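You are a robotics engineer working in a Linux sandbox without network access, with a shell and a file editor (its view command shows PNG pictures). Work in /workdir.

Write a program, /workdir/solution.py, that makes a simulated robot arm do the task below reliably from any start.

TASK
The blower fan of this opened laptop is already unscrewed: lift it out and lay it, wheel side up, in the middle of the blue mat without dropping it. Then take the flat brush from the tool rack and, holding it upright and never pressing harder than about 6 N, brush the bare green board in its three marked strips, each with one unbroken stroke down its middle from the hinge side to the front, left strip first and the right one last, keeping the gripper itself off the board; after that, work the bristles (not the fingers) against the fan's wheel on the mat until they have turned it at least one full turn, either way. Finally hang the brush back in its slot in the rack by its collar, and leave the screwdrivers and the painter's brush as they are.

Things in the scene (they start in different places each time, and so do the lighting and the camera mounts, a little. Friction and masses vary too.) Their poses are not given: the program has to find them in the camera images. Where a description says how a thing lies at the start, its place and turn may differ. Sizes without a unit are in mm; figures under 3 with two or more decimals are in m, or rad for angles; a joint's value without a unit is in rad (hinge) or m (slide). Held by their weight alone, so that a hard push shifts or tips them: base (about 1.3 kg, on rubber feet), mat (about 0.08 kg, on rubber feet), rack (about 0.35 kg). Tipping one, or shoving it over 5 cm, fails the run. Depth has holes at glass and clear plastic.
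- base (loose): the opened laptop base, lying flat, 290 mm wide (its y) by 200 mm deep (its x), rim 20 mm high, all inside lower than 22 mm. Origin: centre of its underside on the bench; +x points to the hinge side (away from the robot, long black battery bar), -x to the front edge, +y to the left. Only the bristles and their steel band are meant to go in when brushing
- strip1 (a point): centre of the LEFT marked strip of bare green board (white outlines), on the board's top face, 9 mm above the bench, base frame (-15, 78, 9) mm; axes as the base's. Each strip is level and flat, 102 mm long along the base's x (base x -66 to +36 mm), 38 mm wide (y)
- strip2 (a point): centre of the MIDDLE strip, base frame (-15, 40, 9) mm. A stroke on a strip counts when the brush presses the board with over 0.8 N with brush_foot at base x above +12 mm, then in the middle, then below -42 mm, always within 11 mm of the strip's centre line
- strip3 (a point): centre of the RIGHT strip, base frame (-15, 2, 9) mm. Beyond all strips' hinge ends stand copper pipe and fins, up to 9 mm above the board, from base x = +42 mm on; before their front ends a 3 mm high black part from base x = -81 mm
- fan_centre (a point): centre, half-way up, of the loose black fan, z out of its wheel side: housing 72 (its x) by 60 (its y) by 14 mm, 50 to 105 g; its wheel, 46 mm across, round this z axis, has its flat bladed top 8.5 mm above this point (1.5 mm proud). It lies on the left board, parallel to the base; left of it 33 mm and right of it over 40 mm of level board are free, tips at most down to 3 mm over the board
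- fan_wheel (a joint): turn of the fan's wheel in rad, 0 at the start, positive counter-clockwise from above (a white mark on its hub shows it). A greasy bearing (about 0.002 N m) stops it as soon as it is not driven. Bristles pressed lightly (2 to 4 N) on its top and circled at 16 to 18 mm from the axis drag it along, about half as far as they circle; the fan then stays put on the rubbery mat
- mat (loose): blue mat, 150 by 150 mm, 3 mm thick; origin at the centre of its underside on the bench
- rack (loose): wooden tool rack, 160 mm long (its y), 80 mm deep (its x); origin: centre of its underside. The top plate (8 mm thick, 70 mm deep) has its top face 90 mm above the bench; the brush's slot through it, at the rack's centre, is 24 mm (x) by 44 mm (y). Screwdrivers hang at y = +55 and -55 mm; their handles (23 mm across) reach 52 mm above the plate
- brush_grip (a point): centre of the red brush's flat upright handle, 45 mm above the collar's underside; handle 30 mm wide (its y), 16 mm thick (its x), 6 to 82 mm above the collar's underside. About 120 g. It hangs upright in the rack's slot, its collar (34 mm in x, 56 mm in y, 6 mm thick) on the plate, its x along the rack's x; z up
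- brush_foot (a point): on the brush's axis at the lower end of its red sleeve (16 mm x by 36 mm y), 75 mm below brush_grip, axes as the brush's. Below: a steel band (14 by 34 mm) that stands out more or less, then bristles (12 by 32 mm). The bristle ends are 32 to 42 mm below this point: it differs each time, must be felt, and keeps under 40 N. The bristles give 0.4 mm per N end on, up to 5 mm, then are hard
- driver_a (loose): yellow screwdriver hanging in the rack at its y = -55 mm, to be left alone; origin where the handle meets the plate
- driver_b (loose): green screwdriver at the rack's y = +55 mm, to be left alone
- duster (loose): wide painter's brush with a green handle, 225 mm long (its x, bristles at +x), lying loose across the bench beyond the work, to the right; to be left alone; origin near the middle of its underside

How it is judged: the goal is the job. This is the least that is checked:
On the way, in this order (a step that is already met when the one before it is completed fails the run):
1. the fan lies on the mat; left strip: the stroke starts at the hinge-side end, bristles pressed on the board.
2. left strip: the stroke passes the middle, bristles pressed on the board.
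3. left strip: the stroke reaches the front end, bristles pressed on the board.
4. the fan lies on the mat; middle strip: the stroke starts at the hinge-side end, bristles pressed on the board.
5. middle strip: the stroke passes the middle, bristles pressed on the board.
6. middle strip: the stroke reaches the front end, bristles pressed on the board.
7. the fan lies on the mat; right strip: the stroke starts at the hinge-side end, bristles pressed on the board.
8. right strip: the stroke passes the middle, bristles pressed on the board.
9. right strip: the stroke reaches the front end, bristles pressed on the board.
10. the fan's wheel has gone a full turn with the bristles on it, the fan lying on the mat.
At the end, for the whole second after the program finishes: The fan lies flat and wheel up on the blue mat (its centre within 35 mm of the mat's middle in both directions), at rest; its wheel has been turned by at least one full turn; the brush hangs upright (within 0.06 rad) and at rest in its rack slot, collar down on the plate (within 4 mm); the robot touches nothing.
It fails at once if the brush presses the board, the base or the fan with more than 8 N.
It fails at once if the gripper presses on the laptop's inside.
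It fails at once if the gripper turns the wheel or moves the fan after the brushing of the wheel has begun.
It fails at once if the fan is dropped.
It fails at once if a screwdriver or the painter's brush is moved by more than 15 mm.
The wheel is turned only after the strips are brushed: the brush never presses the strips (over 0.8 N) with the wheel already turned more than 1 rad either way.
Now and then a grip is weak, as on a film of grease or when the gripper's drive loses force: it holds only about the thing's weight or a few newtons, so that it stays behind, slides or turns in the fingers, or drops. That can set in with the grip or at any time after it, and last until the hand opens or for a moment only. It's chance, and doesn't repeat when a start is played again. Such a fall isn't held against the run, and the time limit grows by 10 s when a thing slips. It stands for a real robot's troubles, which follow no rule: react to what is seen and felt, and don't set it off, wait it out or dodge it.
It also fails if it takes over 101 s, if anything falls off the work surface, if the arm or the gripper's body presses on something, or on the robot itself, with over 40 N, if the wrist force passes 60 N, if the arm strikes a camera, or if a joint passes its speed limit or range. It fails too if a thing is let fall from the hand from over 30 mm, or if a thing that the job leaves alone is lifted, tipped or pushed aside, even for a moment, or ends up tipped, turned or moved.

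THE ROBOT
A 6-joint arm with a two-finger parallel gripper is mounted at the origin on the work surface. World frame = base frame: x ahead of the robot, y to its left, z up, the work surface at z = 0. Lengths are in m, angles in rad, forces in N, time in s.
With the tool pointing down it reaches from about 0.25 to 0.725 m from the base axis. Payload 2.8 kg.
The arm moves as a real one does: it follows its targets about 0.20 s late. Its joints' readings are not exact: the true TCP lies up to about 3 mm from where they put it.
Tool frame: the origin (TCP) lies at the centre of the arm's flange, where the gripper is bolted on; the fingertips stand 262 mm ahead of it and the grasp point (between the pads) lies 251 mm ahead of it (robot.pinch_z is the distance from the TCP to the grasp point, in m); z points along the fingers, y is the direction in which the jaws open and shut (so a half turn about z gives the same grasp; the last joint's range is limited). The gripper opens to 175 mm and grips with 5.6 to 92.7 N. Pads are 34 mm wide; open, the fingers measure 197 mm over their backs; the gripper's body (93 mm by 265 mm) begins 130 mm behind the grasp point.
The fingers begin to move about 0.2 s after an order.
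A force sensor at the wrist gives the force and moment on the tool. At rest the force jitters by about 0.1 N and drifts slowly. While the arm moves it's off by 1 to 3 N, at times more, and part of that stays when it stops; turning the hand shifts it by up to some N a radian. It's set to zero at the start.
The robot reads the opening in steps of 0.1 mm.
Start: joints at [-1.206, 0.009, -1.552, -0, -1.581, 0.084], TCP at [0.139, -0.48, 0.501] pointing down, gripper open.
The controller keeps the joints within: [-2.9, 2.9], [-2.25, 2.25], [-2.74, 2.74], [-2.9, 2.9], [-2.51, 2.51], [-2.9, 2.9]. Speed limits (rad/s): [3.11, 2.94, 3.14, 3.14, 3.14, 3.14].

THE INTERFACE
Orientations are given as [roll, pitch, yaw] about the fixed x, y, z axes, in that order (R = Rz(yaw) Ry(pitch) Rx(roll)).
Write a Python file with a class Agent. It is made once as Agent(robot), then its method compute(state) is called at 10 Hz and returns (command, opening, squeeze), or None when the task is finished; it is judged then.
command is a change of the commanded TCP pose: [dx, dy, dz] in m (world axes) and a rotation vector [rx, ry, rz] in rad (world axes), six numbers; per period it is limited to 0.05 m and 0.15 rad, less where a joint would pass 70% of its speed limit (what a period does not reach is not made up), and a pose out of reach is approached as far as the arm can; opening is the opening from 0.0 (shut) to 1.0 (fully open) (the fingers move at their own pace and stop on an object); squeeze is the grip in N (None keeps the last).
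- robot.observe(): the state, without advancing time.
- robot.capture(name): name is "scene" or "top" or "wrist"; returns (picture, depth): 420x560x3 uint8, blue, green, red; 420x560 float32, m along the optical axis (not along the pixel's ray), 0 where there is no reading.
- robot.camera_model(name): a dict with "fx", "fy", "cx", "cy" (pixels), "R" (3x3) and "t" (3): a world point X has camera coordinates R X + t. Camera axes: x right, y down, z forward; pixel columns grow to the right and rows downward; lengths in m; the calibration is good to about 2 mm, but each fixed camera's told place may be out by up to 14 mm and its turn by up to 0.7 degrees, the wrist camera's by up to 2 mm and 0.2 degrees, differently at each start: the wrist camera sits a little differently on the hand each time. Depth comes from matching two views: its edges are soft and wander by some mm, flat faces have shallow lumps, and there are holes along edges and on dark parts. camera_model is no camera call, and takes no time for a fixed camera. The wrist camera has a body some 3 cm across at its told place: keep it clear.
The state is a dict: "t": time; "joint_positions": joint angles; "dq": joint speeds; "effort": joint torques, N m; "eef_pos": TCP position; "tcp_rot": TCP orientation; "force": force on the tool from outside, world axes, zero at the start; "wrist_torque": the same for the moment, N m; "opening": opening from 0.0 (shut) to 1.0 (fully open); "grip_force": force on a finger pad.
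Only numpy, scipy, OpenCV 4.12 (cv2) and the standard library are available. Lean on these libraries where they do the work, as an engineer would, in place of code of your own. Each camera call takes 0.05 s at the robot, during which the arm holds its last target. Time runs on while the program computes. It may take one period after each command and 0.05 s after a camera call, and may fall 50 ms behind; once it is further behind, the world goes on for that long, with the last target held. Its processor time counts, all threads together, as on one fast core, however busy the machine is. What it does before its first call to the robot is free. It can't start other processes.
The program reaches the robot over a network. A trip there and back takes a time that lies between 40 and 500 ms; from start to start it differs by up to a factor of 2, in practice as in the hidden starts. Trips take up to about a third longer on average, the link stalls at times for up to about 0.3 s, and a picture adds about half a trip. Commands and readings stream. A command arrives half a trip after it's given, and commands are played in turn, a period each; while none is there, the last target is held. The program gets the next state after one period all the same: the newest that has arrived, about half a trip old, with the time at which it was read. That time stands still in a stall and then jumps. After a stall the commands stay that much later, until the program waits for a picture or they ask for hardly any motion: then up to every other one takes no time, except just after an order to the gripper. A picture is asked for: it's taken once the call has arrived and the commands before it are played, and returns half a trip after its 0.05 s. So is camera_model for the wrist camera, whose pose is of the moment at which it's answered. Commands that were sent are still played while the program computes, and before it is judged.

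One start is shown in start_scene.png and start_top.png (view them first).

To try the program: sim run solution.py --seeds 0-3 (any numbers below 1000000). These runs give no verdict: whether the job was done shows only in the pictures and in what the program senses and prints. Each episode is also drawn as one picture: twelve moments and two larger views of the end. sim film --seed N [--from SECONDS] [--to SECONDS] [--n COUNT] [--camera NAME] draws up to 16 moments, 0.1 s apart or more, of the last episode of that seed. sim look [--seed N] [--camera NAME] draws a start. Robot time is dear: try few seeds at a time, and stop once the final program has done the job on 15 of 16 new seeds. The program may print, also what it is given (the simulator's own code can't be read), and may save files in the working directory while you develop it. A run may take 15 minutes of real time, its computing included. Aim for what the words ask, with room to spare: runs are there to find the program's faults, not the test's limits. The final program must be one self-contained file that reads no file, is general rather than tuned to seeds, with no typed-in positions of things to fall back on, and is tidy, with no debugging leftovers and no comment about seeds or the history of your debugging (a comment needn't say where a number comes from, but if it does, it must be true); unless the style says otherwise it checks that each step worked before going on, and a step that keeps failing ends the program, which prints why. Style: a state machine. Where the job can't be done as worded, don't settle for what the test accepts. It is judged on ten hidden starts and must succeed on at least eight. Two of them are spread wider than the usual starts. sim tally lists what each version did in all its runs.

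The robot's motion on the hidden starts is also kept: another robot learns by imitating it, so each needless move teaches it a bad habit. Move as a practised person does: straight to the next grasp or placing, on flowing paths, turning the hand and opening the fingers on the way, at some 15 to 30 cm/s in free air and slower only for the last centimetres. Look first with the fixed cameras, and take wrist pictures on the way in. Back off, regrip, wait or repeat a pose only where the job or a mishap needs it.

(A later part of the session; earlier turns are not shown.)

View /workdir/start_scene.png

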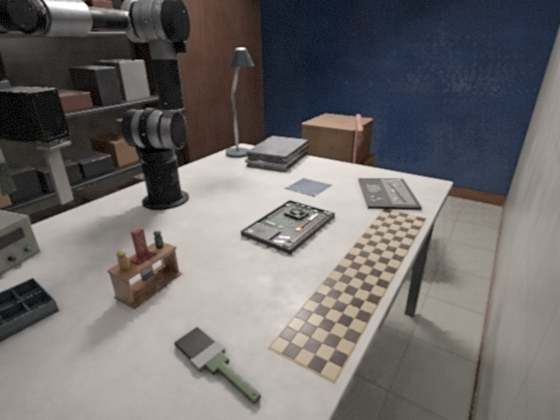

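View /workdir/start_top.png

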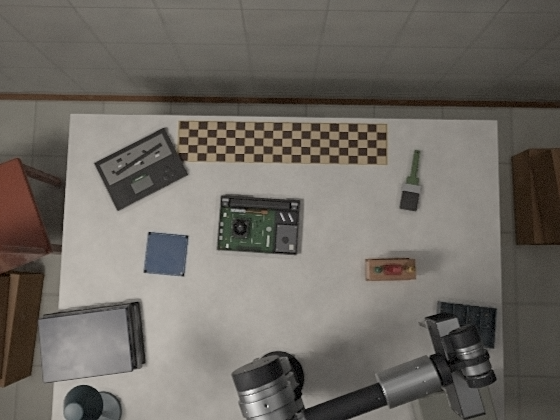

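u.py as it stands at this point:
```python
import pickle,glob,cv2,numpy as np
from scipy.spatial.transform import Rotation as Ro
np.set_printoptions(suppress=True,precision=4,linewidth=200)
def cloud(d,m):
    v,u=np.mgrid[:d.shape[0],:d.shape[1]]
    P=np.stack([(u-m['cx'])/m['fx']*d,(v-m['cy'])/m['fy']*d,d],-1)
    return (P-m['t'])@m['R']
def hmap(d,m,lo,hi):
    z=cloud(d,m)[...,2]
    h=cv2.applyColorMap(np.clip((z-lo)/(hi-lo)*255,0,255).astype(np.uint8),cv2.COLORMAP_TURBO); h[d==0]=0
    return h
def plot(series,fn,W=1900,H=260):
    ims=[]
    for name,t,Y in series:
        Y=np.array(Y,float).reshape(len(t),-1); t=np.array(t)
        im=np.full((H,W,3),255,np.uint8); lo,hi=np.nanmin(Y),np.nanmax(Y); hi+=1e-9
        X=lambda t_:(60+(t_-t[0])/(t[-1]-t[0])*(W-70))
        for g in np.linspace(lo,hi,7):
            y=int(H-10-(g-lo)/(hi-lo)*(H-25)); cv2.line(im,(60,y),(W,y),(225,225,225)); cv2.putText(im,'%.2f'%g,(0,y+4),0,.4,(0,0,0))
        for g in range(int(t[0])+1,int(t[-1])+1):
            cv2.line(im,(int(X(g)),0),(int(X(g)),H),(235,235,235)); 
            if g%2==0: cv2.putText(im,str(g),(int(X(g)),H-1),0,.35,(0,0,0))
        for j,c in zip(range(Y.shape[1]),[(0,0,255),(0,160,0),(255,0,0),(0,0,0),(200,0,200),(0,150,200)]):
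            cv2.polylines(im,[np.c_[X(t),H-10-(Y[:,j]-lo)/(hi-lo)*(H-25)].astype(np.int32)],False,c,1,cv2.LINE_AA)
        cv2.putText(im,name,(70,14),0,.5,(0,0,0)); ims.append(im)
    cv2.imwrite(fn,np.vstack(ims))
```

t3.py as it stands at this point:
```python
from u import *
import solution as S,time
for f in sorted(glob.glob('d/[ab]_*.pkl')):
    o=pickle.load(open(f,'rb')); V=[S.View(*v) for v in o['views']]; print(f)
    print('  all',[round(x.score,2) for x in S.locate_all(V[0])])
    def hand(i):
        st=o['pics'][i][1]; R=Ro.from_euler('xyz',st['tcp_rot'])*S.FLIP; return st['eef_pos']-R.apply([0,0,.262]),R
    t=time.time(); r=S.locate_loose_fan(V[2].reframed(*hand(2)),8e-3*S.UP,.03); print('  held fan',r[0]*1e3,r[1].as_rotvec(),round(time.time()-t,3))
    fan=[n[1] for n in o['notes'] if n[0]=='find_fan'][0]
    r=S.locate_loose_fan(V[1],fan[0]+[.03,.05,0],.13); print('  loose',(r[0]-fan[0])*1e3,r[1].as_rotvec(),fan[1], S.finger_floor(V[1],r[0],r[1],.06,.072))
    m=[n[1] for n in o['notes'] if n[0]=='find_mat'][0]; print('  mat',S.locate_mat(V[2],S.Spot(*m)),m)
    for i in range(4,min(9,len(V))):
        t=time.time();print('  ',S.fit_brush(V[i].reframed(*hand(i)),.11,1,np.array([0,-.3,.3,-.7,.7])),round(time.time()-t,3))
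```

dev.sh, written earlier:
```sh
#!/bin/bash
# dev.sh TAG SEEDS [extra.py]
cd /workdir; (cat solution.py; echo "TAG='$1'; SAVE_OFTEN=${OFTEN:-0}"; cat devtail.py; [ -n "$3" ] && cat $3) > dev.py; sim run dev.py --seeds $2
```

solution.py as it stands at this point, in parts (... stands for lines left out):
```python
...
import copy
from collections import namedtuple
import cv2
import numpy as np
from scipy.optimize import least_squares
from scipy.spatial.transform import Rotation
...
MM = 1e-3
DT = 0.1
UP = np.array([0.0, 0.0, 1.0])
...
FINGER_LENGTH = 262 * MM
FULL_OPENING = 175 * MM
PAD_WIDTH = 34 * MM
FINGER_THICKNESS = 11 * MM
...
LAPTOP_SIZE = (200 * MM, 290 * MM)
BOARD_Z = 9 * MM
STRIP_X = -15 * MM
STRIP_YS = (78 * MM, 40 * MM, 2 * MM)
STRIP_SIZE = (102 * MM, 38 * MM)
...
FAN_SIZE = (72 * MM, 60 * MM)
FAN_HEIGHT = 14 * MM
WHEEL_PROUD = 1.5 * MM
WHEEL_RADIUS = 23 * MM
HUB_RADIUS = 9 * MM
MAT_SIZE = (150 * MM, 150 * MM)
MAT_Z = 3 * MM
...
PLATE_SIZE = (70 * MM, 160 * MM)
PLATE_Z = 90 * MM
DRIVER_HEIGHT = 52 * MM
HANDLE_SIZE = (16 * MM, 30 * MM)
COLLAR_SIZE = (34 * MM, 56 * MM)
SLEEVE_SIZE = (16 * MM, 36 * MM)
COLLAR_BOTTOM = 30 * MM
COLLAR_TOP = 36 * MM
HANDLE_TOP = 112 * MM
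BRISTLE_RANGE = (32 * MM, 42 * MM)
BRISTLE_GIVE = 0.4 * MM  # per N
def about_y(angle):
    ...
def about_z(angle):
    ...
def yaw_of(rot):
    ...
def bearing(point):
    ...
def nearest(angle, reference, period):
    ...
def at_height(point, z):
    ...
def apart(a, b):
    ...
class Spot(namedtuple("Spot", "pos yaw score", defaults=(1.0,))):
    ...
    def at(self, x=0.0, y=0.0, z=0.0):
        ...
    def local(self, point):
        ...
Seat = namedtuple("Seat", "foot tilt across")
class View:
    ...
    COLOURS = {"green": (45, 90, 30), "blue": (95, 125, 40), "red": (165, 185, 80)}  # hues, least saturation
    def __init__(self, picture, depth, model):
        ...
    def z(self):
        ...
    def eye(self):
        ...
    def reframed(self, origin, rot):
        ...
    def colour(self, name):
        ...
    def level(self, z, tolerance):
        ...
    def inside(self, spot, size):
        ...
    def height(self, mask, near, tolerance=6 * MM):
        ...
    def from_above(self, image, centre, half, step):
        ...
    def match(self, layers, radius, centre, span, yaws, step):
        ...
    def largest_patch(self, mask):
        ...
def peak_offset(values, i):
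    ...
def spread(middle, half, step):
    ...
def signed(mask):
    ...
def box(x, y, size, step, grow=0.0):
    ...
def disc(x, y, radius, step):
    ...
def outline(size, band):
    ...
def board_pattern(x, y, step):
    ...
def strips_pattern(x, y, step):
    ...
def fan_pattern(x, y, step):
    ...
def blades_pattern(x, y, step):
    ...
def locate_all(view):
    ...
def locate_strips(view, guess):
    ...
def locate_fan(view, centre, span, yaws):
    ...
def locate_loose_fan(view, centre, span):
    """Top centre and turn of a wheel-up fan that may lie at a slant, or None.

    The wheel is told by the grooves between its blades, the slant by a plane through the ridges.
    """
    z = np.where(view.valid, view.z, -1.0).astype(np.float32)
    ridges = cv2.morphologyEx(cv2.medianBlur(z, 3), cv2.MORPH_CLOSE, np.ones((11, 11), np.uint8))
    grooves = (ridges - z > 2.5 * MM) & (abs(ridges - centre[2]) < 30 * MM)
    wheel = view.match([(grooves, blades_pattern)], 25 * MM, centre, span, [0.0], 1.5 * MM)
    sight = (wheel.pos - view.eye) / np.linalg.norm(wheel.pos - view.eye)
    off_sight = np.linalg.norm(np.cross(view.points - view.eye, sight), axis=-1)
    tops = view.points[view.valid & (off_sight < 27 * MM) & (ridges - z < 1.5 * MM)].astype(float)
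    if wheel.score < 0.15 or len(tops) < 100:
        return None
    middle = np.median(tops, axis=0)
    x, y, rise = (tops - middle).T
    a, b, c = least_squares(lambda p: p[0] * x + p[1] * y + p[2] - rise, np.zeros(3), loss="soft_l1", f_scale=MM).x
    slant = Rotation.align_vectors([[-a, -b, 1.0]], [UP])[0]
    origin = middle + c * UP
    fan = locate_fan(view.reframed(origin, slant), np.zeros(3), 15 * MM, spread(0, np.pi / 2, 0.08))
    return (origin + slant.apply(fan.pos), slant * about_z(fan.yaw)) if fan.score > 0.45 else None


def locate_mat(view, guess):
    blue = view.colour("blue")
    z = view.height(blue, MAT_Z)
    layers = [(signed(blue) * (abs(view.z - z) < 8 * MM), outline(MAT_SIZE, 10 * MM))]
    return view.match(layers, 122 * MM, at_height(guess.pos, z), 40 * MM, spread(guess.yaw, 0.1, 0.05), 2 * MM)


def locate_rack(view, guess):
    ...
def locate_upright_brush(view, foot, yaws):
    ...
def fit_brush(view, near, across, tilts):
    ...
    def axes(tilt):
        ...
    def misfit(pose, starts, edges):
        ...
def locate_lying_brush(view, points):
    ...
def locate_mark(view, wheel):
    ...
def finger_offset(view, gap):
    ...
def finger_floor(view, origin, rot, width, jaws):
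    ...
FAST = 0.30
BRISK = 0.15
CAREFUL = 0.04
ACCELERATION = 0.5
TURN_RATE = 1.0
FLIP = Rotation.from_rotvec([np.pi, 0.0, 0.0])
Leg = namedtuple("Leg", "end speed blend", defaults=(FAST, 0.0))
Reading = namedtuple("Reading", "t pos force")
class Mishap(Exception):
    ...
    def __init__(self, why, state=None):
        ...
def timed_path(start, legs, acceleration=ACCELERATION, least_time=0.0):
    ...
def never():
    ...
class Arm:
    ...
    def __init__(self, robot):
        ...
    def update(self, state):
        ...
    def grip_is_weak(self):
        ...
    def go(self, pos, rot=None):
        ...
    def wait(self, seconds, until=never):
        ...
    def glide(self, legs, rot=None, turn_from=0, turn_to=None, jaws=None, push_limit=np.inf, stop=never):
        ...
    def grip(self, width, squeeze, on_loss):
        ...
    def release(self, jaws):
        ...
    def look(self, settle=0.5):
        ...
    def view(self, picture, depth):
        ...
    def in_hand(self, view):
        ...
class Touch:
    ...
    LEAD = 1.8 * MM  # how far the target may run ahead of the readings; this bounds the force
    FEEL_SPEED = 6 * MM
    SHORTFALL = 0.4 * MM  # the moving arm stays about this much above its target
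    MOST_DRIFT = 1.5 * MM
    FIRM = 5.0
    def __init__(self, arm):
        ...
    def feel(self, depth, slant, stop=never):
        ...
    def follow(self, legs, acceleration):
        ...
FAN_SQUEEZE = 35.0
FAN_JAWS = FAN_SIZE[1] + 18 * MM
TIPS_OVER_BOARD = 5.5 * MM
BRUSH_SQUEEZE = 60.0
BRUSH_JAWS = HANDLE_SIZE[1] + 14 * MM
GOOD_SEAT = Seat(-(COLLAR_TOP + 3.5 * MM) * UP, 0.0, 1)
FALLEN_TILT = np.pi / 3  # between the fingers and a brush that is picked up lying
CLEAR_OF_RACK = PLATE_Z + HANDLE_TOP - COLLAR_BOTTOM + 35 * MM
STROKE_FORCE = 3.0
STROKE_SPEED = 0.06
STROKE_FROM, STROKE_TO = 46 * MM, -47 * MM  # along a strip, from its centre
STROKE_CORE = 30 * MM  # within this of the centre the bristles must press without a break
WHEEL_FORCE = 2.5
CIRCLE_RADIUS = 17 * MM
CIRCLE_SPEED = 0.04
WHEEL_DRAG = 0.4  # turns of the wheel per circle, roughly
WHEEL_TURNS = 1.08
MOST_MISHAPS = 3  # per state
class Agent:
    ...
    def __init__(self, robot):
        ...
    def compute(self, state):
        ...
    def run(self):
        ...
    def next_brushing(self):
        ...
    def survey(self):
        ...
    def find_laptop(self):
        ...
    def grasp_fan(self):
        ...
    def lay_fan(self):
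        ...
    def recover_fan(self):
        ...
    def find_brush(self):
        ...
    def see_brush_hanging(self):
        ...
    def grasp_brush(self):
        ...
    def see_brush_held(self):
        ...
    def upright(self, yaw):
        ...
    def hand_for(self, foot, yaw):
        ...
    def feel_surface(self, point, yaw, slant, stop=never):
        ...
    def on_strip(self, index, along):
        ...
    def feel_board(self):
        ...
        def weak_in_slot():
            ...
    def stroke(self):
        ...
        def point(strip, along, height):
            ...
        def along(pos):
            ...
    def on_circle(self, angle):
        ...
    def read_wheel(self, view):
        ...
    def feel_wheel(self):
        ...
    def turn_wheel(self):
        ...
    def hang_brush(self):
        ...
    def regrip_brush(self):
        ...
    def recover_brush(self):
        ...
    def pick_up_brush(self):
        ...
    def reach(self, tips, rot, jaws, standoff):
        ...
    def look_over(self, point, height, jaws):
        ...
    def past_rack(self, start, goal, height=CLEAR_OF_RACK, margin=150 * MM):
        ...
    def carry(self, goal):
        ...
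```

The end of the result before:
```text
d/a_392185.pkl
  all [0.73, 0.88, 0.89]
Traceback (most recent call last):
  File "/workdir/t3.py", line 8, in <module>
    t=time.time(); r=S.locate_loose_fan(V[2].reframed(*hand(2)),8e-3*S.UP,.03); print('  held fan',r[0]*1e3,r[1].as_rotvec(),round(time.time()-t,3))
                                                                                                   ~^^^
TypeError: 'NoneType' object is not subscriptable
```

```bash
cd /workdir; cat > t4.py <<'E'
from u import *
import solution as S,time
from solution import *
rows=[]
om=S.View.match
def mm(s,*a):
    r=om(s,*a); print('    ',r); return r
S.View.match=mm
for f in sorted(glob.glob('d/[ab]_*.pkl'))[:3]:
    o=pickle.load(open(f,'rb')); V=[S.View(*v) for v in o['views']]; print(f)
    def hand(i):
        st=o['pics'][i][1]; R=Ro.from_euler('xyz',st['tcp_rot'])*S.FLIP; return st['eef_pos']-R.apply([0,0,.262]),R
    row=[]
    fan=[n[1] for n in o['notes'] if n[0]=='find_fan'][0]
    for view,c,sp in ((V[2].reframed(*hand(2)),.008*UP,.03),(V[1],fan[0],.13)):
        z = np.where(view.valid, view.z, -1.0).astype(np.float32)
        ridges = cv2.morphologyEx(cv2.medianBlur(z, 3), cv2.MORPH_CLOSE, np.ones((11, 11), np.uint8))
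        row.append(np.clip((ridges-z)*40000,0,255).astype(np.uint8)); print(S.locate_loose_fan(view,c,sp))
    row.append(np.uint8(V[2].colour('blue')*255))
    rows.append(np.hstack(row))
cv2.imwrite('a.png',np.vstack(rows))
E
python3 t4.py
```

View /workdir/a.png

```text
d/a_392185.pkl
     Spot(pos=array([-0.0012, -0.0002,  0.008 ]), yaw=0.0, score=0.4390072822570801)
     Spot(pos=array([-0.0122, -0.015 ,  0.    ]), yaw=-1.5707963267948966, score=0.24737873673439026)
     Spot(pos=array([-0.0131, -0.0137,  0.0004]), yaw=-1.5914930653062205, score=0.22153961658477783)
None
     Spot(pos=array([0.5359, 0.2004, 0.0249]), yaw=0.0, score=0.42964377999305725)
     Spot(pos=array([0.0009, 0.0012, 0.    ]), yaw=0.1829471238467371, score=0.8699657320976257)
     Spot(pos=array([0.0009, 0.0012, 0.0002]), yaw=0.18000841011735555, score=0.8852188587188721)
(array([0.5369, 0.2011, 0.0247]), Rotation.from_matrix(array([[ 0.9836, -0.1791,  0.02  ],
                            [ 0.179 ,  0.9838,  0.0055],
                            [-0.0206, -0.0019,  0.9998]])))
d/b_700401.pkl
     Spot(pos=array([-0.0009,  0.0002,  0.008 ]), yaw=0.0, score=0.4457753598690033)
     Spot(pos=array([-0.0121, -0.0126,  0.    ]), yaw=-1.5707963267948966, score=0.26038849353790283)
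     Spot(pos=array([-0.0134, -0.0128,  0.0004]), yaw=-1.598854159512792, score=0.23592239618301392)
None
     Spot(pos=array([0.417 , 0.0771, 0.0248]), yaw=0.0, score=0.43311837315559387)
     Spot(pos=array([0.0017, 0.0001, 0.    ]), yaw=0.009745802483287831, score=0.8446928858757019)
     Spot(pos=array([0.0017, 0.0001, 0.0001]), yaw=0.005370130142894778, score=0.8763946890830994)
(array([0.4179, 0.0776, 0.0247]), Rotation.from_matrix(array([[ 0.9999, -0.0054,  0.0121],
                            [ 0.0053,  1.    ,  0.006 ],
                            [-0.0122, -0.0059,  0.9999]])))
d/b_702348.pkl
     Spot(pos=array([-0.0009,  0.    ,  0.008 ]), yaw=0.0, score=0.4420468211174011)
     Spot(pos=array([-0.0115, -0.0124,  0.    ]), yaw=-1.5707963267948966, score=0.26842111349105835)
     Spot(pos=array([-0.0124, -0.0125,  0.0004]), yaw=-1.6046853373434882, score=0.24896951019763947)
None
     Spot(pos=array([0.503 , 0.1672, 0.0235]), yaw=0.0, score=0.4321232736110687)
     Spot(pos=array([0.0023, 0.0001, 0.    ]), yaw=-0.1271077380564538, score=0.8678534030914307)
     Spot(pos=array([0.0022, 0.0001, 0.0001]), yaw=-0.12793474236992275, score=0.8809687495231628)
(array([0.5043, 0.1673, 0.0234]), Rotation.from_matrix(array([[ 0.9918,  0.1276,  0.0106],
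                            [-0.1276,  0.9918,  0.0044],
                            [-0.01  , -0.0057,  0.9999]])))
```

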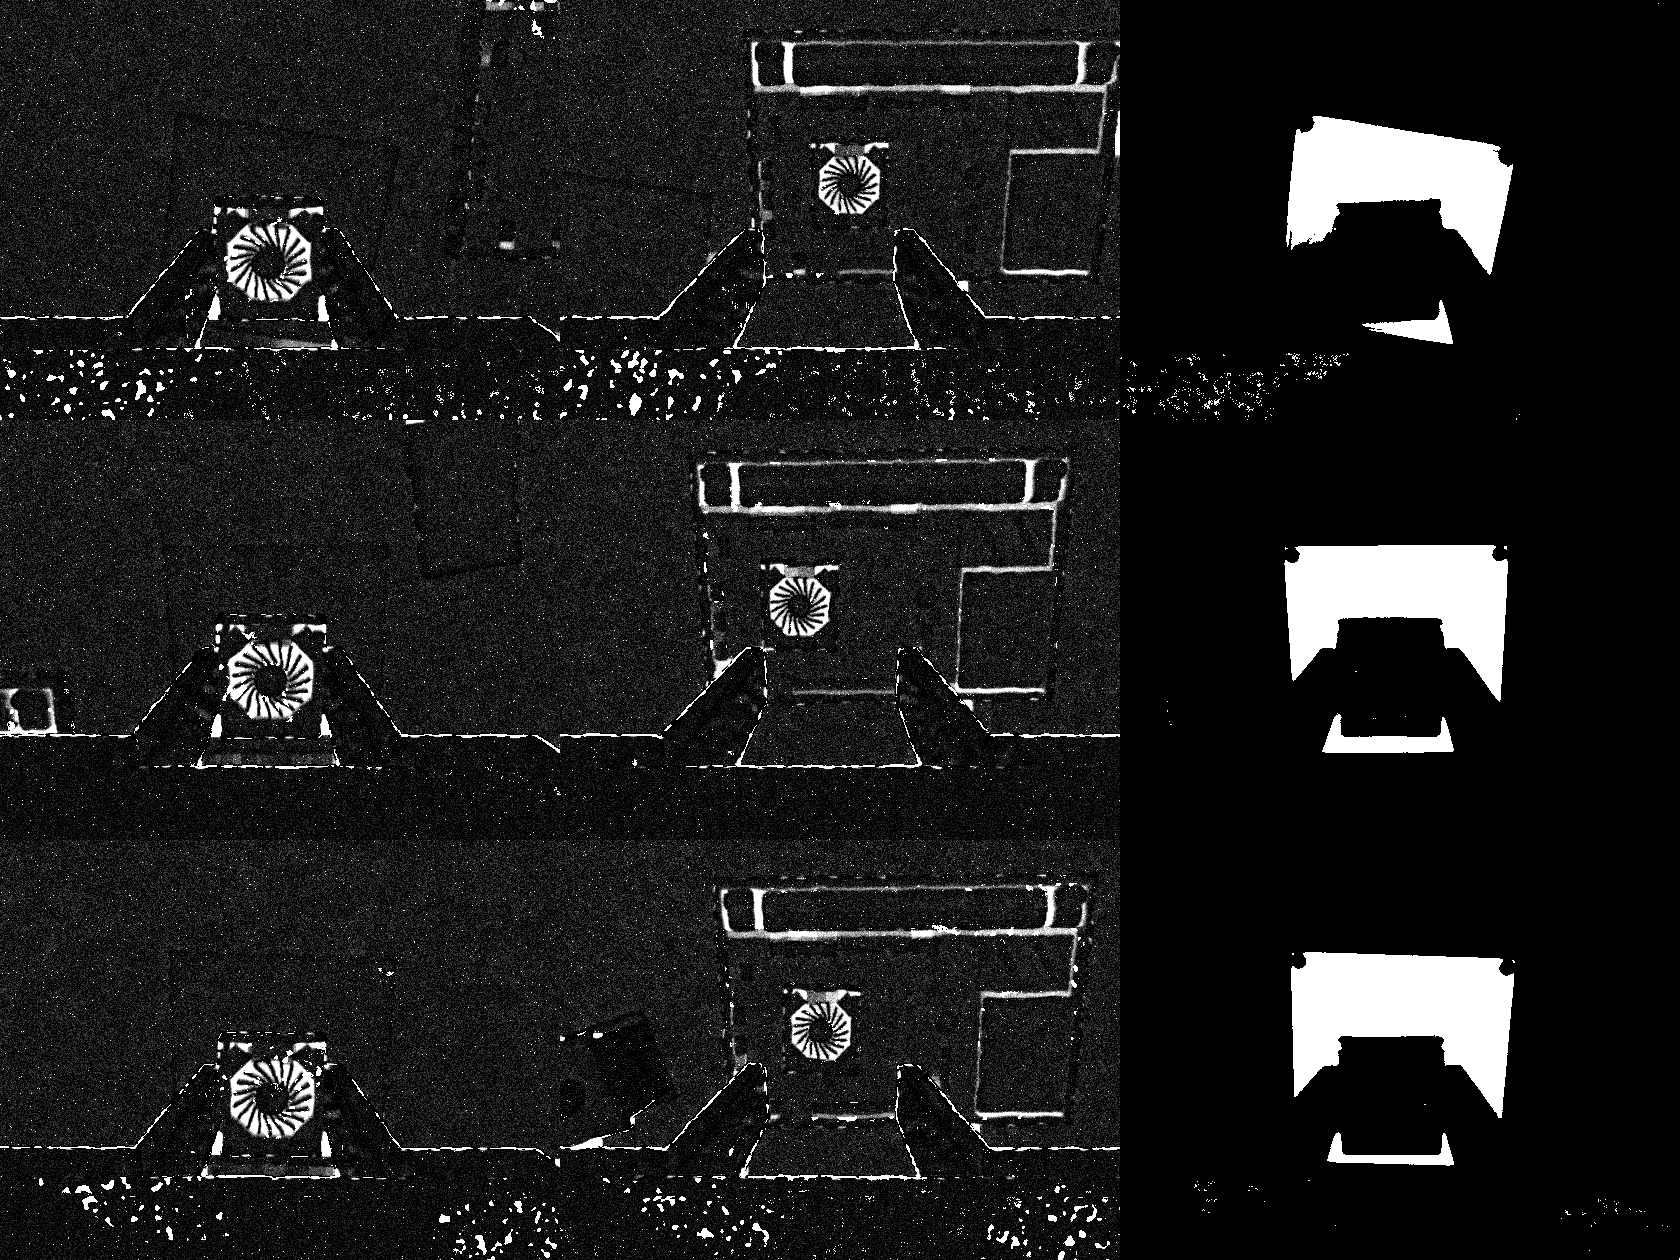

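```bash
cd /workdir; cat > ed.py <<'E'
class Ed:
    def __init__(s,f='/workdir/solution.py'): s.f=f; s.s=open(f).read()
    def __call__(s,a,b):
        assert s.s.count(a)==1,(s.s.count(a),a)
        s.s=s.s.replace(a,b); open(s.f,'w').write(s.s)
E
python3 - <<'E'
from ed import Ed
R=Ed()
R('''    grooves = (ridges - z > 2.5 * MM) & (abs(ridges - centre[2]) < 30 * MM)
''','''    near = abs(ridges - centre[2]) < 30 * MM
    grooves = near & (ridges - z > 3 * MM)
''')
R("view.points[view.valid & (off_sight < 27 * MM) & (ridges - z < 1.5 * MM)]","view.points[near & (off_sight < 27 * MM) & (ridges - z < 2 * MM)]")
R('''    layers = [(signed(blue) * (abs(view.z - z) < 8 * MM), outline(MAT_SIZE, 10 * MM))]
''','''    rise = cv2.medianBlur(np.ascontiguousarray(view.z), 5) - z
    feature = (abs(rise) < 8 * MM) * np.where(blue, 1.0, signed(rise > -MAT_Z / 2))  # glare can hide the colour
    layers = [(feature, outline(MAT_SIZE, 10 * MM))]
''')
E
python3 t3.py
```

```text
d/a_392185.pkl
  all [0.73, 0.88, 0.89]
  held fan [ 0.1614 -0.0416  7.4832] [ 0.0041  0.0135 -0.0002] 0.062
  loose [ 0.1831  0.0357 -0.329 ] [-0.0036  0.0254  0.1803] 0.18182707197964268 -0.011407073587179184
  mat Spot(pos=array([0.4268, 0.3849, 0.0053]), yaw=0.02771970033645607, score=0.6896018385887146) (array([0.4263, 0.3857, 0.0053]), 0.041291517019271626, 0.4130226671695709)
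   Seat(foot=array([-0.0011,  0.    , -0.0406]), tilt=0.0, across=1) 0.053
   Seat(foot=array([-0.0011,  0.    , -0.0405]), tilt=0.0, across=1) 0.04
   Seat(foot=array([-0.0009,  0.    , -0.0405]), tilt=0.0, across=1) 0.041
   Seat(foot=array([-0.001 ,  0.    , -0.0405]), tilt=0.0, across=1) 0.042
   Seat(foot=array([-0.0009,  0.    , -0.0405]), tilt=0.0, across=1) 0.045
d/b_700401.pkl
  all [0.7, 0.91, 0.9]
  held fan [ 0.7678 -0.0392  8.0438] [ 0.0045  0.0088 -0.0006] 0.052
  loose [ 0.0794  0.0514 -0.1772] [-0.0077  0.0151  0.0062] 0.0051263616234070684 -0.011241096071898937
  mat Spot(pos=array([ 0.5545, -0.2771,  0.0051]), yaw=0.009615860134362955, score=0.7177253365516663) (array([ 0.5546, -0.2772,  0.0051]), -0.0023503765463831275, 0.6563426852226257)
   Seat(foot=array([-0.001 ,  0.    , -0.0396]), tilt=0.0, across=1) 0.043
   Seat(foot=array([-0.001 ,  0.    , -0.0397]), tilt=0.0, across=1) 0.045
   Seat(foot=array([-0.001 ,  0.    , -0.0396]), tilt=0.0, across=1) 0.048
   Seat(foot=array([-0.0011,  0.    , -0.0397]), tilt=0.0, across=1) 0.044
   Seat(foot=array([-0.0009,  0.    , -0.0397]), tilt=0.0, across=1) 0.044
d/b_702348.pkl
  all [0.74, 0.85, 0.87]
  held fan [0.7795 0.0676 8.0588] [ 0.0013  0.0092 -0.0094] 0.05
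  loose [ 0.0868  0.029  -0.2113] [-0.0061  0.0156 -0.1279] -0.1280375347472722 -0.011419588699936867
  mat Spot(pos=array([ 0.3917, -0.2524,  0.0041]), yaw=-0.16318438383750636, score=0.7021170854568481) (array([ 0.3917, -0.2522,  0.0041]), -0.16387157337740083, 0.6228870749473572)
   Seat(foot=array([-0.0011,  0.    , -0.04  ]), tilt=0.0, across=1) 0.056
   Seat(foot=array([-0.0009,  0.    , -0.04  ]), tilt=0.0, across=1) 0.042
   Seat(foot=array([-0.0009,  0.    , -0.0399]), tilt=0.0, across=1) 0.055
   Seat(foot=array([-0.0008,  0.    , -0.04  ]), tilt=0.0, across=1) 0.04
   Seat(foot=array([-0.001,  0.   , -0.04 ]), tilt=0.0, across=1) 0.056
d/b_703306.pkl
  all [0.68, 0.88, 0.87]
  held fan [ 0.7492 -0.0002  8.3943] [-0.0004  0.0027  0.0017] 0.049
  loose [ 0.1181 -0.0608 -0.2648] [ 0.0084  0.0227 -0.1967] -0.1979895335063333 -0.011487445794045925
  mat Spot(pos=array([0.4847, 0.2444, 0.0025]), yaw=2.3394078016072267e-05, score=0.6434004306793213) (array([0.4844, 0.2467, 0.0025]), -0.028697460144758442, 0.4902973175048828)
   Seat(foot=array([-0.0011,  0.    , -0.0396]), tilt=0.0, across=1) 0.052
   Seat(foot=array([-0.001 ,  0.    , -0.0395]), tilt=0.0, across=1) 0.043
   Seat(foot=array([-0.0009,  0.    , -0.0396]), tilt=0.0, across=1) 0.049
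   Seat(foot=array([-0.0011,  0.    , -0.0395]), tilt=0.0, across=1) 0.044
   Seat(foot=array([-0.0013,  0.    , -0.0397]), tilt=0.0, across=1) 0.056
d/b_704526.pkl
  all [0.72, 0.86, 0.91]
  held fan [0.7927 0.099  8.0643] [ 0.0023  0.0064 -0.0039] 0.049
  loose [ 0.0319 -0.0723 -0.163 ] [ 0.0066  0.0127 -0.2022] -0.20013653434812972 -0.011597152799367905
  mat Spot(pos=array([ 0.4809, -0.3805,  0.004 ]), yaw=-0.21202334389090557, score=0.7365935444831848) (array([ 0.4809, -0.3803,  0.004 ]), -0.21970592215657253, 0.6488000154495239)
   Seat(foot=array([-0.0009,  0.    , -0.0396]), tilt=0.0, across=1) 0.048
   Seat(foot=array([-0.0009,  0.    , -0.0396]), tilt=0.0, across=1) 0.047
   Seat(foot=array([-0.0008,  0.    , -0.0395]), tilt=0.0, across=1) 0.043
   Seat(foot=array([-0.0008,  0.    , -0.0396]), tilt=0.0, across=1) 0.044
   Seat(foot=array([-0.001 ,  0.    , -0.0395]), tilt=0.0, across=1) 0.047
d/b_752970.pkl
  all [0.76, 0.88, 0.9]
  held fan [ 0.947  -0.1017  8.2232] [0.0016 0.0071 0.0002] 0.053
  loose [ 0.1056  0.0927 -0.246 ] [-0.006   0.0211 -0.0741] -0.08045000986196048 -0.011370380409061909
  mat Spot(pos=array([0.5431, 0.3789, 0.0045]), yaw=-0.12538829334080237, score=0.7037927508354187) (array([0.5431, 0.379 , 0.0045]), -0.12198477685451527, 0.6500754356384277)
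   Seat(foot=array([-0.0011,  0.    , -0.0397]), tilt=0.0, across=1) 0.05
   Seat(foot=array([-0.001 ,  0.    , -0.0398]), tilt=0.0, across=1) 0.057
   Seat(foot=array([-0.0008,  0.    , -0.0397]), tilt=0.0, across=1) 0.045
   Seat(foot=array([-0.0009,  0.    , -0.0397]), tilt=0.0, across=1) 0.045
   Seat(foot=array([-0.001 ,  0.    , -0.0397]), tilt=0.0, across=1) 0.044
d/b_760727.pkl
  all [0.73, 0.64, 0.89]
  held fan [ 0.9551 -0.0788  7.9912] [ 0.0051  0.0074 -0.0004] 0.054
  loose [ 0.0624 -0.0063 -0.119 ] [-0.0038  0.0087 -0.0642] -0.06487409127876104 -0.011468283832073212
  mat Spot(pos=array([ 0.5281, -0.3324,  0.0058]), yaw=0.20771197113208445, score=0.6795852184295654) (array([ 0.5278, -0.3321,  0.0058]), 0.2070530727505681, 0.49784934520721436)
```

```bash
cd /workdir; python3 - <<'E'
from ed import Ed
R=Ed()
R("slant = Rotation.align_vectors([[-a, -b, 1.0]], [UP])[0]","slant = Rotation.align_vectors([[-a, -b, 1.0] if np.hypot(a, b) > 0.04 else UP], [UP])[0]")
R("about_y(-tilt if abs(tilt) > 0.04 else 0.0)","about_y(-tilt)")
E
./dev.sh c 8-13; python3 summ.py d/c_*
```

```text
seed 8: ran (66.84 s, 0.69 s of it while the program computed)
  peaks (forces smoothed over 0.04 s; joint_speed as a share of its limit): {'wrist_N': 3.55, 'joint_speed': 0.26}
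  printed:
    6.8 s: in lay_fan: the load has left the fingers; going to recover_fan
    11.5 s: in lay_fan: the load has left the fingers; going to recover_fan
    65.4 s: done; the wheel has made 1.15 turns
    LOG /workdir/d/c_1288590.pkl
    0.1:find_laptop 4.1:grasp_fan 6.2:lay_fan 6.8:recover_fan 8.5:grasp_fan 10.8:lay_fan 11.5:recover_fan 13.2:grasp_fan 15.6:lay_fan 20.8:find_brush 24.8:grasp_brush 26.9:feel_board 33.1:stroke 42.8:feel_wheel 48.3:turn_wheel 57.1:hang_brush 65.2:end
seed 9: ran (59.87 s, 0.59 s of it while the program computed)
  peaks (forces smoothed over 0.04 s; joint_speed as a share of its limit): {'wrist_N': 2.94, 'joint_speed': 0.23}
  printed:
    6.0 s: in lay_fan: the load has left the fingers; going to recover_fan
    58.5 s: done; the wheel has made 1.24 turns
    LOG /workdir/d/c_1278715.pkl
    0.1:find_laptop 3.2:grasp_fan 5.5:lay_fan 6.0:recover_fan 7.8:grasp_fan 9.9:lay_fan 14.2:find_brush 17.9:grasp_brush 20.1:feel_board 27.1:stroke 36.8:feel_wheel 41.5:turn_wheel 50.3:hang_brush 58.2:end
seed 10: ran (57.86 s, 0.59 s of it while the program computed)
  peaks (forces smoothed over 0.04 s; joint_speed as a share of its limit): {'wrist_N': 3.51, 'joint_speed': 0.28}
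  printed:
    56.5 s: done; the wheel has made 1.32 turns
    LOG /workdir/d/c_1272308.pkl
    0.1:find_laptop 3.4:grasp_fan 5.7:lay_fan 10.2:find_brush 14.2:grasp_brush 16.4:feel_board 24.0:stroke 33.7:feel_wheel 39.3:turn_wheel 48.0:hang_brush 56.3:end
seed 11: ran (69.01 s, 0.72 s of it while the program computed)
  peaks (forces smoothed over 0.04 s; joint_speed as a share of its limit): {'wrist_N': 6.77, 'joint_speed': 0.27}
  printed:
    21.1 s: in feel_board: the brush is not held firmly; going to regrip_brush
    67.6 s: done; the wheel has made 1.38 turns
    LOG /workdir/d/c_1285543.pkl
    0.1:find_laptop 3.6:grasp_fan 6.0:lay_fan 10.7:find_brush 15.1:grasp_brush 17.6:feel_board 20.8:regrip_brush 28.3:feel_board 33.9:stroke 43.6:feel_wheel 49.6:turn_wheel 58.3:hang_brush 67.2:end
seed 12: ran (57.96 s, 0.56 s of it while the program computed)
  peaks (forces smoothed over 0.04 s; joint_speed as a share of its limit): {'wrist_N': 3.9, 'joint_speed': 0.3}
  printed:
    56.6 s: done; the wheel has made 1.29 turns
    LOG /workdir/d/c_1322973.pkl
    0.1:find_laptop 4.0:grasp_fan 6.2:lay_fan 10.2:find_brush 14.5:grasp_brush 16.7:feel_board 23.8:stroke 33.5:feel_wheel 39.0:turn_wheel 47.7:hang_brush 56.3:end
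seed 13: ran (86.25 s, 0.74 s of it while the program computed)
  peaks (forces smoothed over 0.04 s; joint_speed as a share of its limit): {'wrist_N': 7.72, 'joint_speed': 0.27}
  printed:
    26.8 s: in stroke: the bristles have left the board in mid-stroke; going to regrip_brush
    37.6 s: in feel_board: the brush is not held firmly; going to regrip_brush
    84.8 s: done; the wheel has made 1.36 turns
    LOG /workdir/d/c_1362531.pkl
    0.1:find_laptop 3.8:grasp_fan 6.0:lay_fan 10.2:find_brush 13.8:grasp_brush 16.1:feel_board 24.5:stroke 26.8:regrip_brush 35.7:feel_board 37.3:regrip_brush 46.2:feel_board 52.8:stroke 62.5:feel_wheel 67.8:turn_wheel 76.7:hang_brush 84.5:end
seed 8 drawn, picture: /workdir/pics/film_19_8.png
seed 9 drawn, picture: /workdir/pics/film_19_9.png
seed 10 drawn, picture: /workdir/pics/film_19_10.png
seed 11 drawn, picture: /workdir/pics/film_19_11.png
seed 12 drawn, picture: /workdir/pics/film_19_12.png
seed 13 drawn, picture: /workdir/pics/film_19_13.png
6 run
== d/c_1272308.pkl end 56.3
   strips:0.90 fan:0.86 mat:0.69 fan:0.74 fan:0.89 rack:0.88 upright_brush:0.83 fan:0.81 fan:0.59 rack:0.71 rack:0.75 upright_brush:0.80
   held [((-1.4, -39.8), 0.0), ((-1.3, -40.0), 0.0), ((-1.2, -40.1), 0.0), ((-1.4, -39.8), 0.0)]
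   marks [-0.03, -2.06] fing [array([-0.5048,  0.4267,  0.    ])]
   stroke x 26..-57 y 78.0..78.1  F min 2.2 mean 2.9 max 3.3
   stroke x 28..-57 y 38.6..40.0  F min 1.9 mean 2.5 max 3.3
   stroke x 27..-57 y 1.2..2.1  F min 2.2 mean 3.0 max 3.6
   wheel F min 0.4 mean 2.7 max 4.8
   grip [(5.7, 35, 59.8), (10.2, 0, 69.9), (16.4, 60, 29.6), (54.8, 0, 40.9)]
== d/c_1278715.pkl end 58.2
   strips:0.82 fan:0.89 fan:0.90 mat:0.69 fan:0.72 fan:0.90 rack:0.85 upright_brush:0.86 fan:0.82 fan:0.59 rack:0.70 rack:0.75 upright_brush:0.78
   held [((-1.2, -39.8), 0.0), ((-0.8, -39.8), 0.0), ((-0.9, -39.9), 0.0), ((-1.0, -40.0), 0.0)]
   marks [0.2, 1.68] fing [array([ 0.8563, -1.6798,  0.    ])]
   stroke x 27..-55 y 77.9..78.0  F min 2.3 mean 2.9 max 3.7
   stroke x 28..-54 y 39.8..41.4  F min 2.7 mean 3.1 max 3.4
   stroke x 28..-57 y 1.7..3.4  F min 2.6 mean 3.1 max 3.5
   wheel F min 1.6 mean 2.8 max 4.0
   grip [(5.5, 35, 59.8), (5.7, 3, 60.1), (9.9, 35, 59.8), (14.1, 1, 60.1), (20.1, 60, 29.6), (56.7, 0, 40.3)]
== d/c_1285543.pkl end 67.2
   strips:0.89 fan:0.89 mat:0.72 fan:0.74 fan:0.90 rack:0.88 upright_brush:0.80 fan:0.81 fan:0.60 rack:0.72 rack:0.75 upright_brush:0.81
   held [((-1.5, -42.8), 0.0), ((-1.7, -43.0), 0.0), ((-1.6, -42.8), 0.0), ((0.2, -38.6), 0.0), ((0.4, -38.8), 0.0), ((0.3, -38.7), 0.0), ((0.1, -38.6), 0.0)]
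   marks [-0.2, -2.59] fing [array([-0.9112, -1.4233,  0.    ])]
   stroke x 26..-59 y 78.1..78.5  F min 2.2 mean 3.0 max 4.2
   stroke x 26..-55 y 38.8..40.3  F min 2.1 mean 3.1 max 4.2
   stroke x 26..-59 y 0.8..2.2  F min 2.5 mean 3.0 max 3.4
   wheel F min 0.7 mean 2.7 max 5.3
   grip [(6.0, 35, 59.8), (8.1, 20, 59.9), (8.2, 34, 59.8), (10.6, 0, 62.6), (17.6, 60, 29.6), (18.8, 34, 29.8), (18.9, 60, 29.6), (27.4, 0, 38.2), (28.3, 60, 29.8), (65.7, 0, 38.8)]
== d/c_1288590.pkl end 65.2
   strips:0.87 fan:0.86 fan:0.88 fan:0.88 mat:0.70 fan:0.73 fan:0.89 rack:0.86 upright_brush:0.79 fan:0.82 fan:0.59 rack:0.71 rack:0.74 upright_brush:0.80
   held [((-0.8, -40.0), 0.0), ((-0.8, -40.0), 0.0), ((-0.7, -40.0), 0.0), ((-0.8, -40.0), 0.0)]
   marks [0.14, 1.09] fing [array([ 0.1803, -0.2812,  0.    ])]
   stroke x 28..-58 y 78.0..78.2  F min 2.4 mean 3.0 max 3.6
   stroke x 27..-57 y 38.4..40.0  F min 2.4 mean 2.9 max 3.7
   stroke x 27..-55 y 0.6..2.1  F min 2.7 mean 3.1 max 3.5
   wheel F min 0.5 mean 2.7 max 5.2
   grip [(6.2, 35, 59.8), (6.4, 4, 59.9), (10.8, 35, 59.8), (10.9, 26, 59.8), (11.0, 3, 59.9), (11.4, 0, 57.6), (15.6, 35, 59.8), (20.8, 0, 77.2), (26.9, 59, 29.8), (63.7, 0, 39.6)]
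== d/c_1322973.pkl end 56.3
   strips:0.88 fan:0.87 mat:0.68 fan:0.71 fan:0.90 rack:0.89 upright_brush:0.83 fan:0.81 fan:0.60 rack:0.71 rack:0.75 upright_brush:0.85
   held [((-0.8, -40.0), 0.0), ((-0.6, -40.1), 0.0), ((-0.5, -40.1), 0.0), ((-0.8, -40.1), 0.0)]
   marks [-0.13, -1.96] fing [array([ 1.3217, -0.4919,  0.    ])]
   stroke x 29..-55 y 77.7..78.8  F min 2.2 mean 3.0 max 4.1
   stroke x 28..-55 y 39.3..40.6  F min 2.0 mean 2.9 max 3.6
   stroke x 27..-55 y 1.2..2.7  F min 2.2 mean 2.9 max 3.5
   wheel F min 0.9 mean 2.8 max 5.0
   grip [(6.2, 35, 59.8), (10.2, 0, 65.2), (16.7, 60, 29.6), (54.8, 0, 36.6)]
== d/c_1362531.pkl end 84.5
   strips:0.81 fan:0.86 mat:0.70 fan:0.73 fan:0.89 rack:0.88 upright_brush:0.86 fan:0.82 fan:0.59 rack:0.70 rack:0.76 upright_brush:0.79
   held [((-1.4, -39.8), 0.0), ((14.7, -37.9), -0.242), ((14.5, -38.1), -0.238), ((0.8, -37.1), 0.0), ((0.9, -37.1), 0.0), ((1.0, -37.2), 0.0), ((-1.5, -38.1), 0.0), ((-1.4, -38.0), 0.0), ((-1.3, -38.0), 0.0), ((-1.4, -38.1), 0.0)]
   marks [-0.07, -2.33] fing [array([ 0.6281, -1.8211,  0.    ])]
   stroke x 26..-54 y 78.0..78.1  F min -0.5 mean 1.0 max 3.1
   no press
   stroke x 26..-55 y 78.0..78.1  F min 2.4 mean 3.1 max 4.1
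   stroke x 28..-54 y 38.4..40.0  F min 2.6 mean 3.1 max 3.9
   stroke x 28..-53 y 0.9..2.1  F min 2.1 mean 3.0 max 3.6
   wheel F min 1.6 mean 2.8 max 4.4
   grip [(6.0, 35, 59.8), (10.1, 0, 62.7), (16.1, 59, 29.8), (16.3, 46, 29.8), (25.9, 60, 29.8), (34.6, 1, 39.9), (35.7, 60, 29.6), (45.1, 1, 31.4), (46.2, 60, 29.6), (82.9, 0, 32.5)]
```

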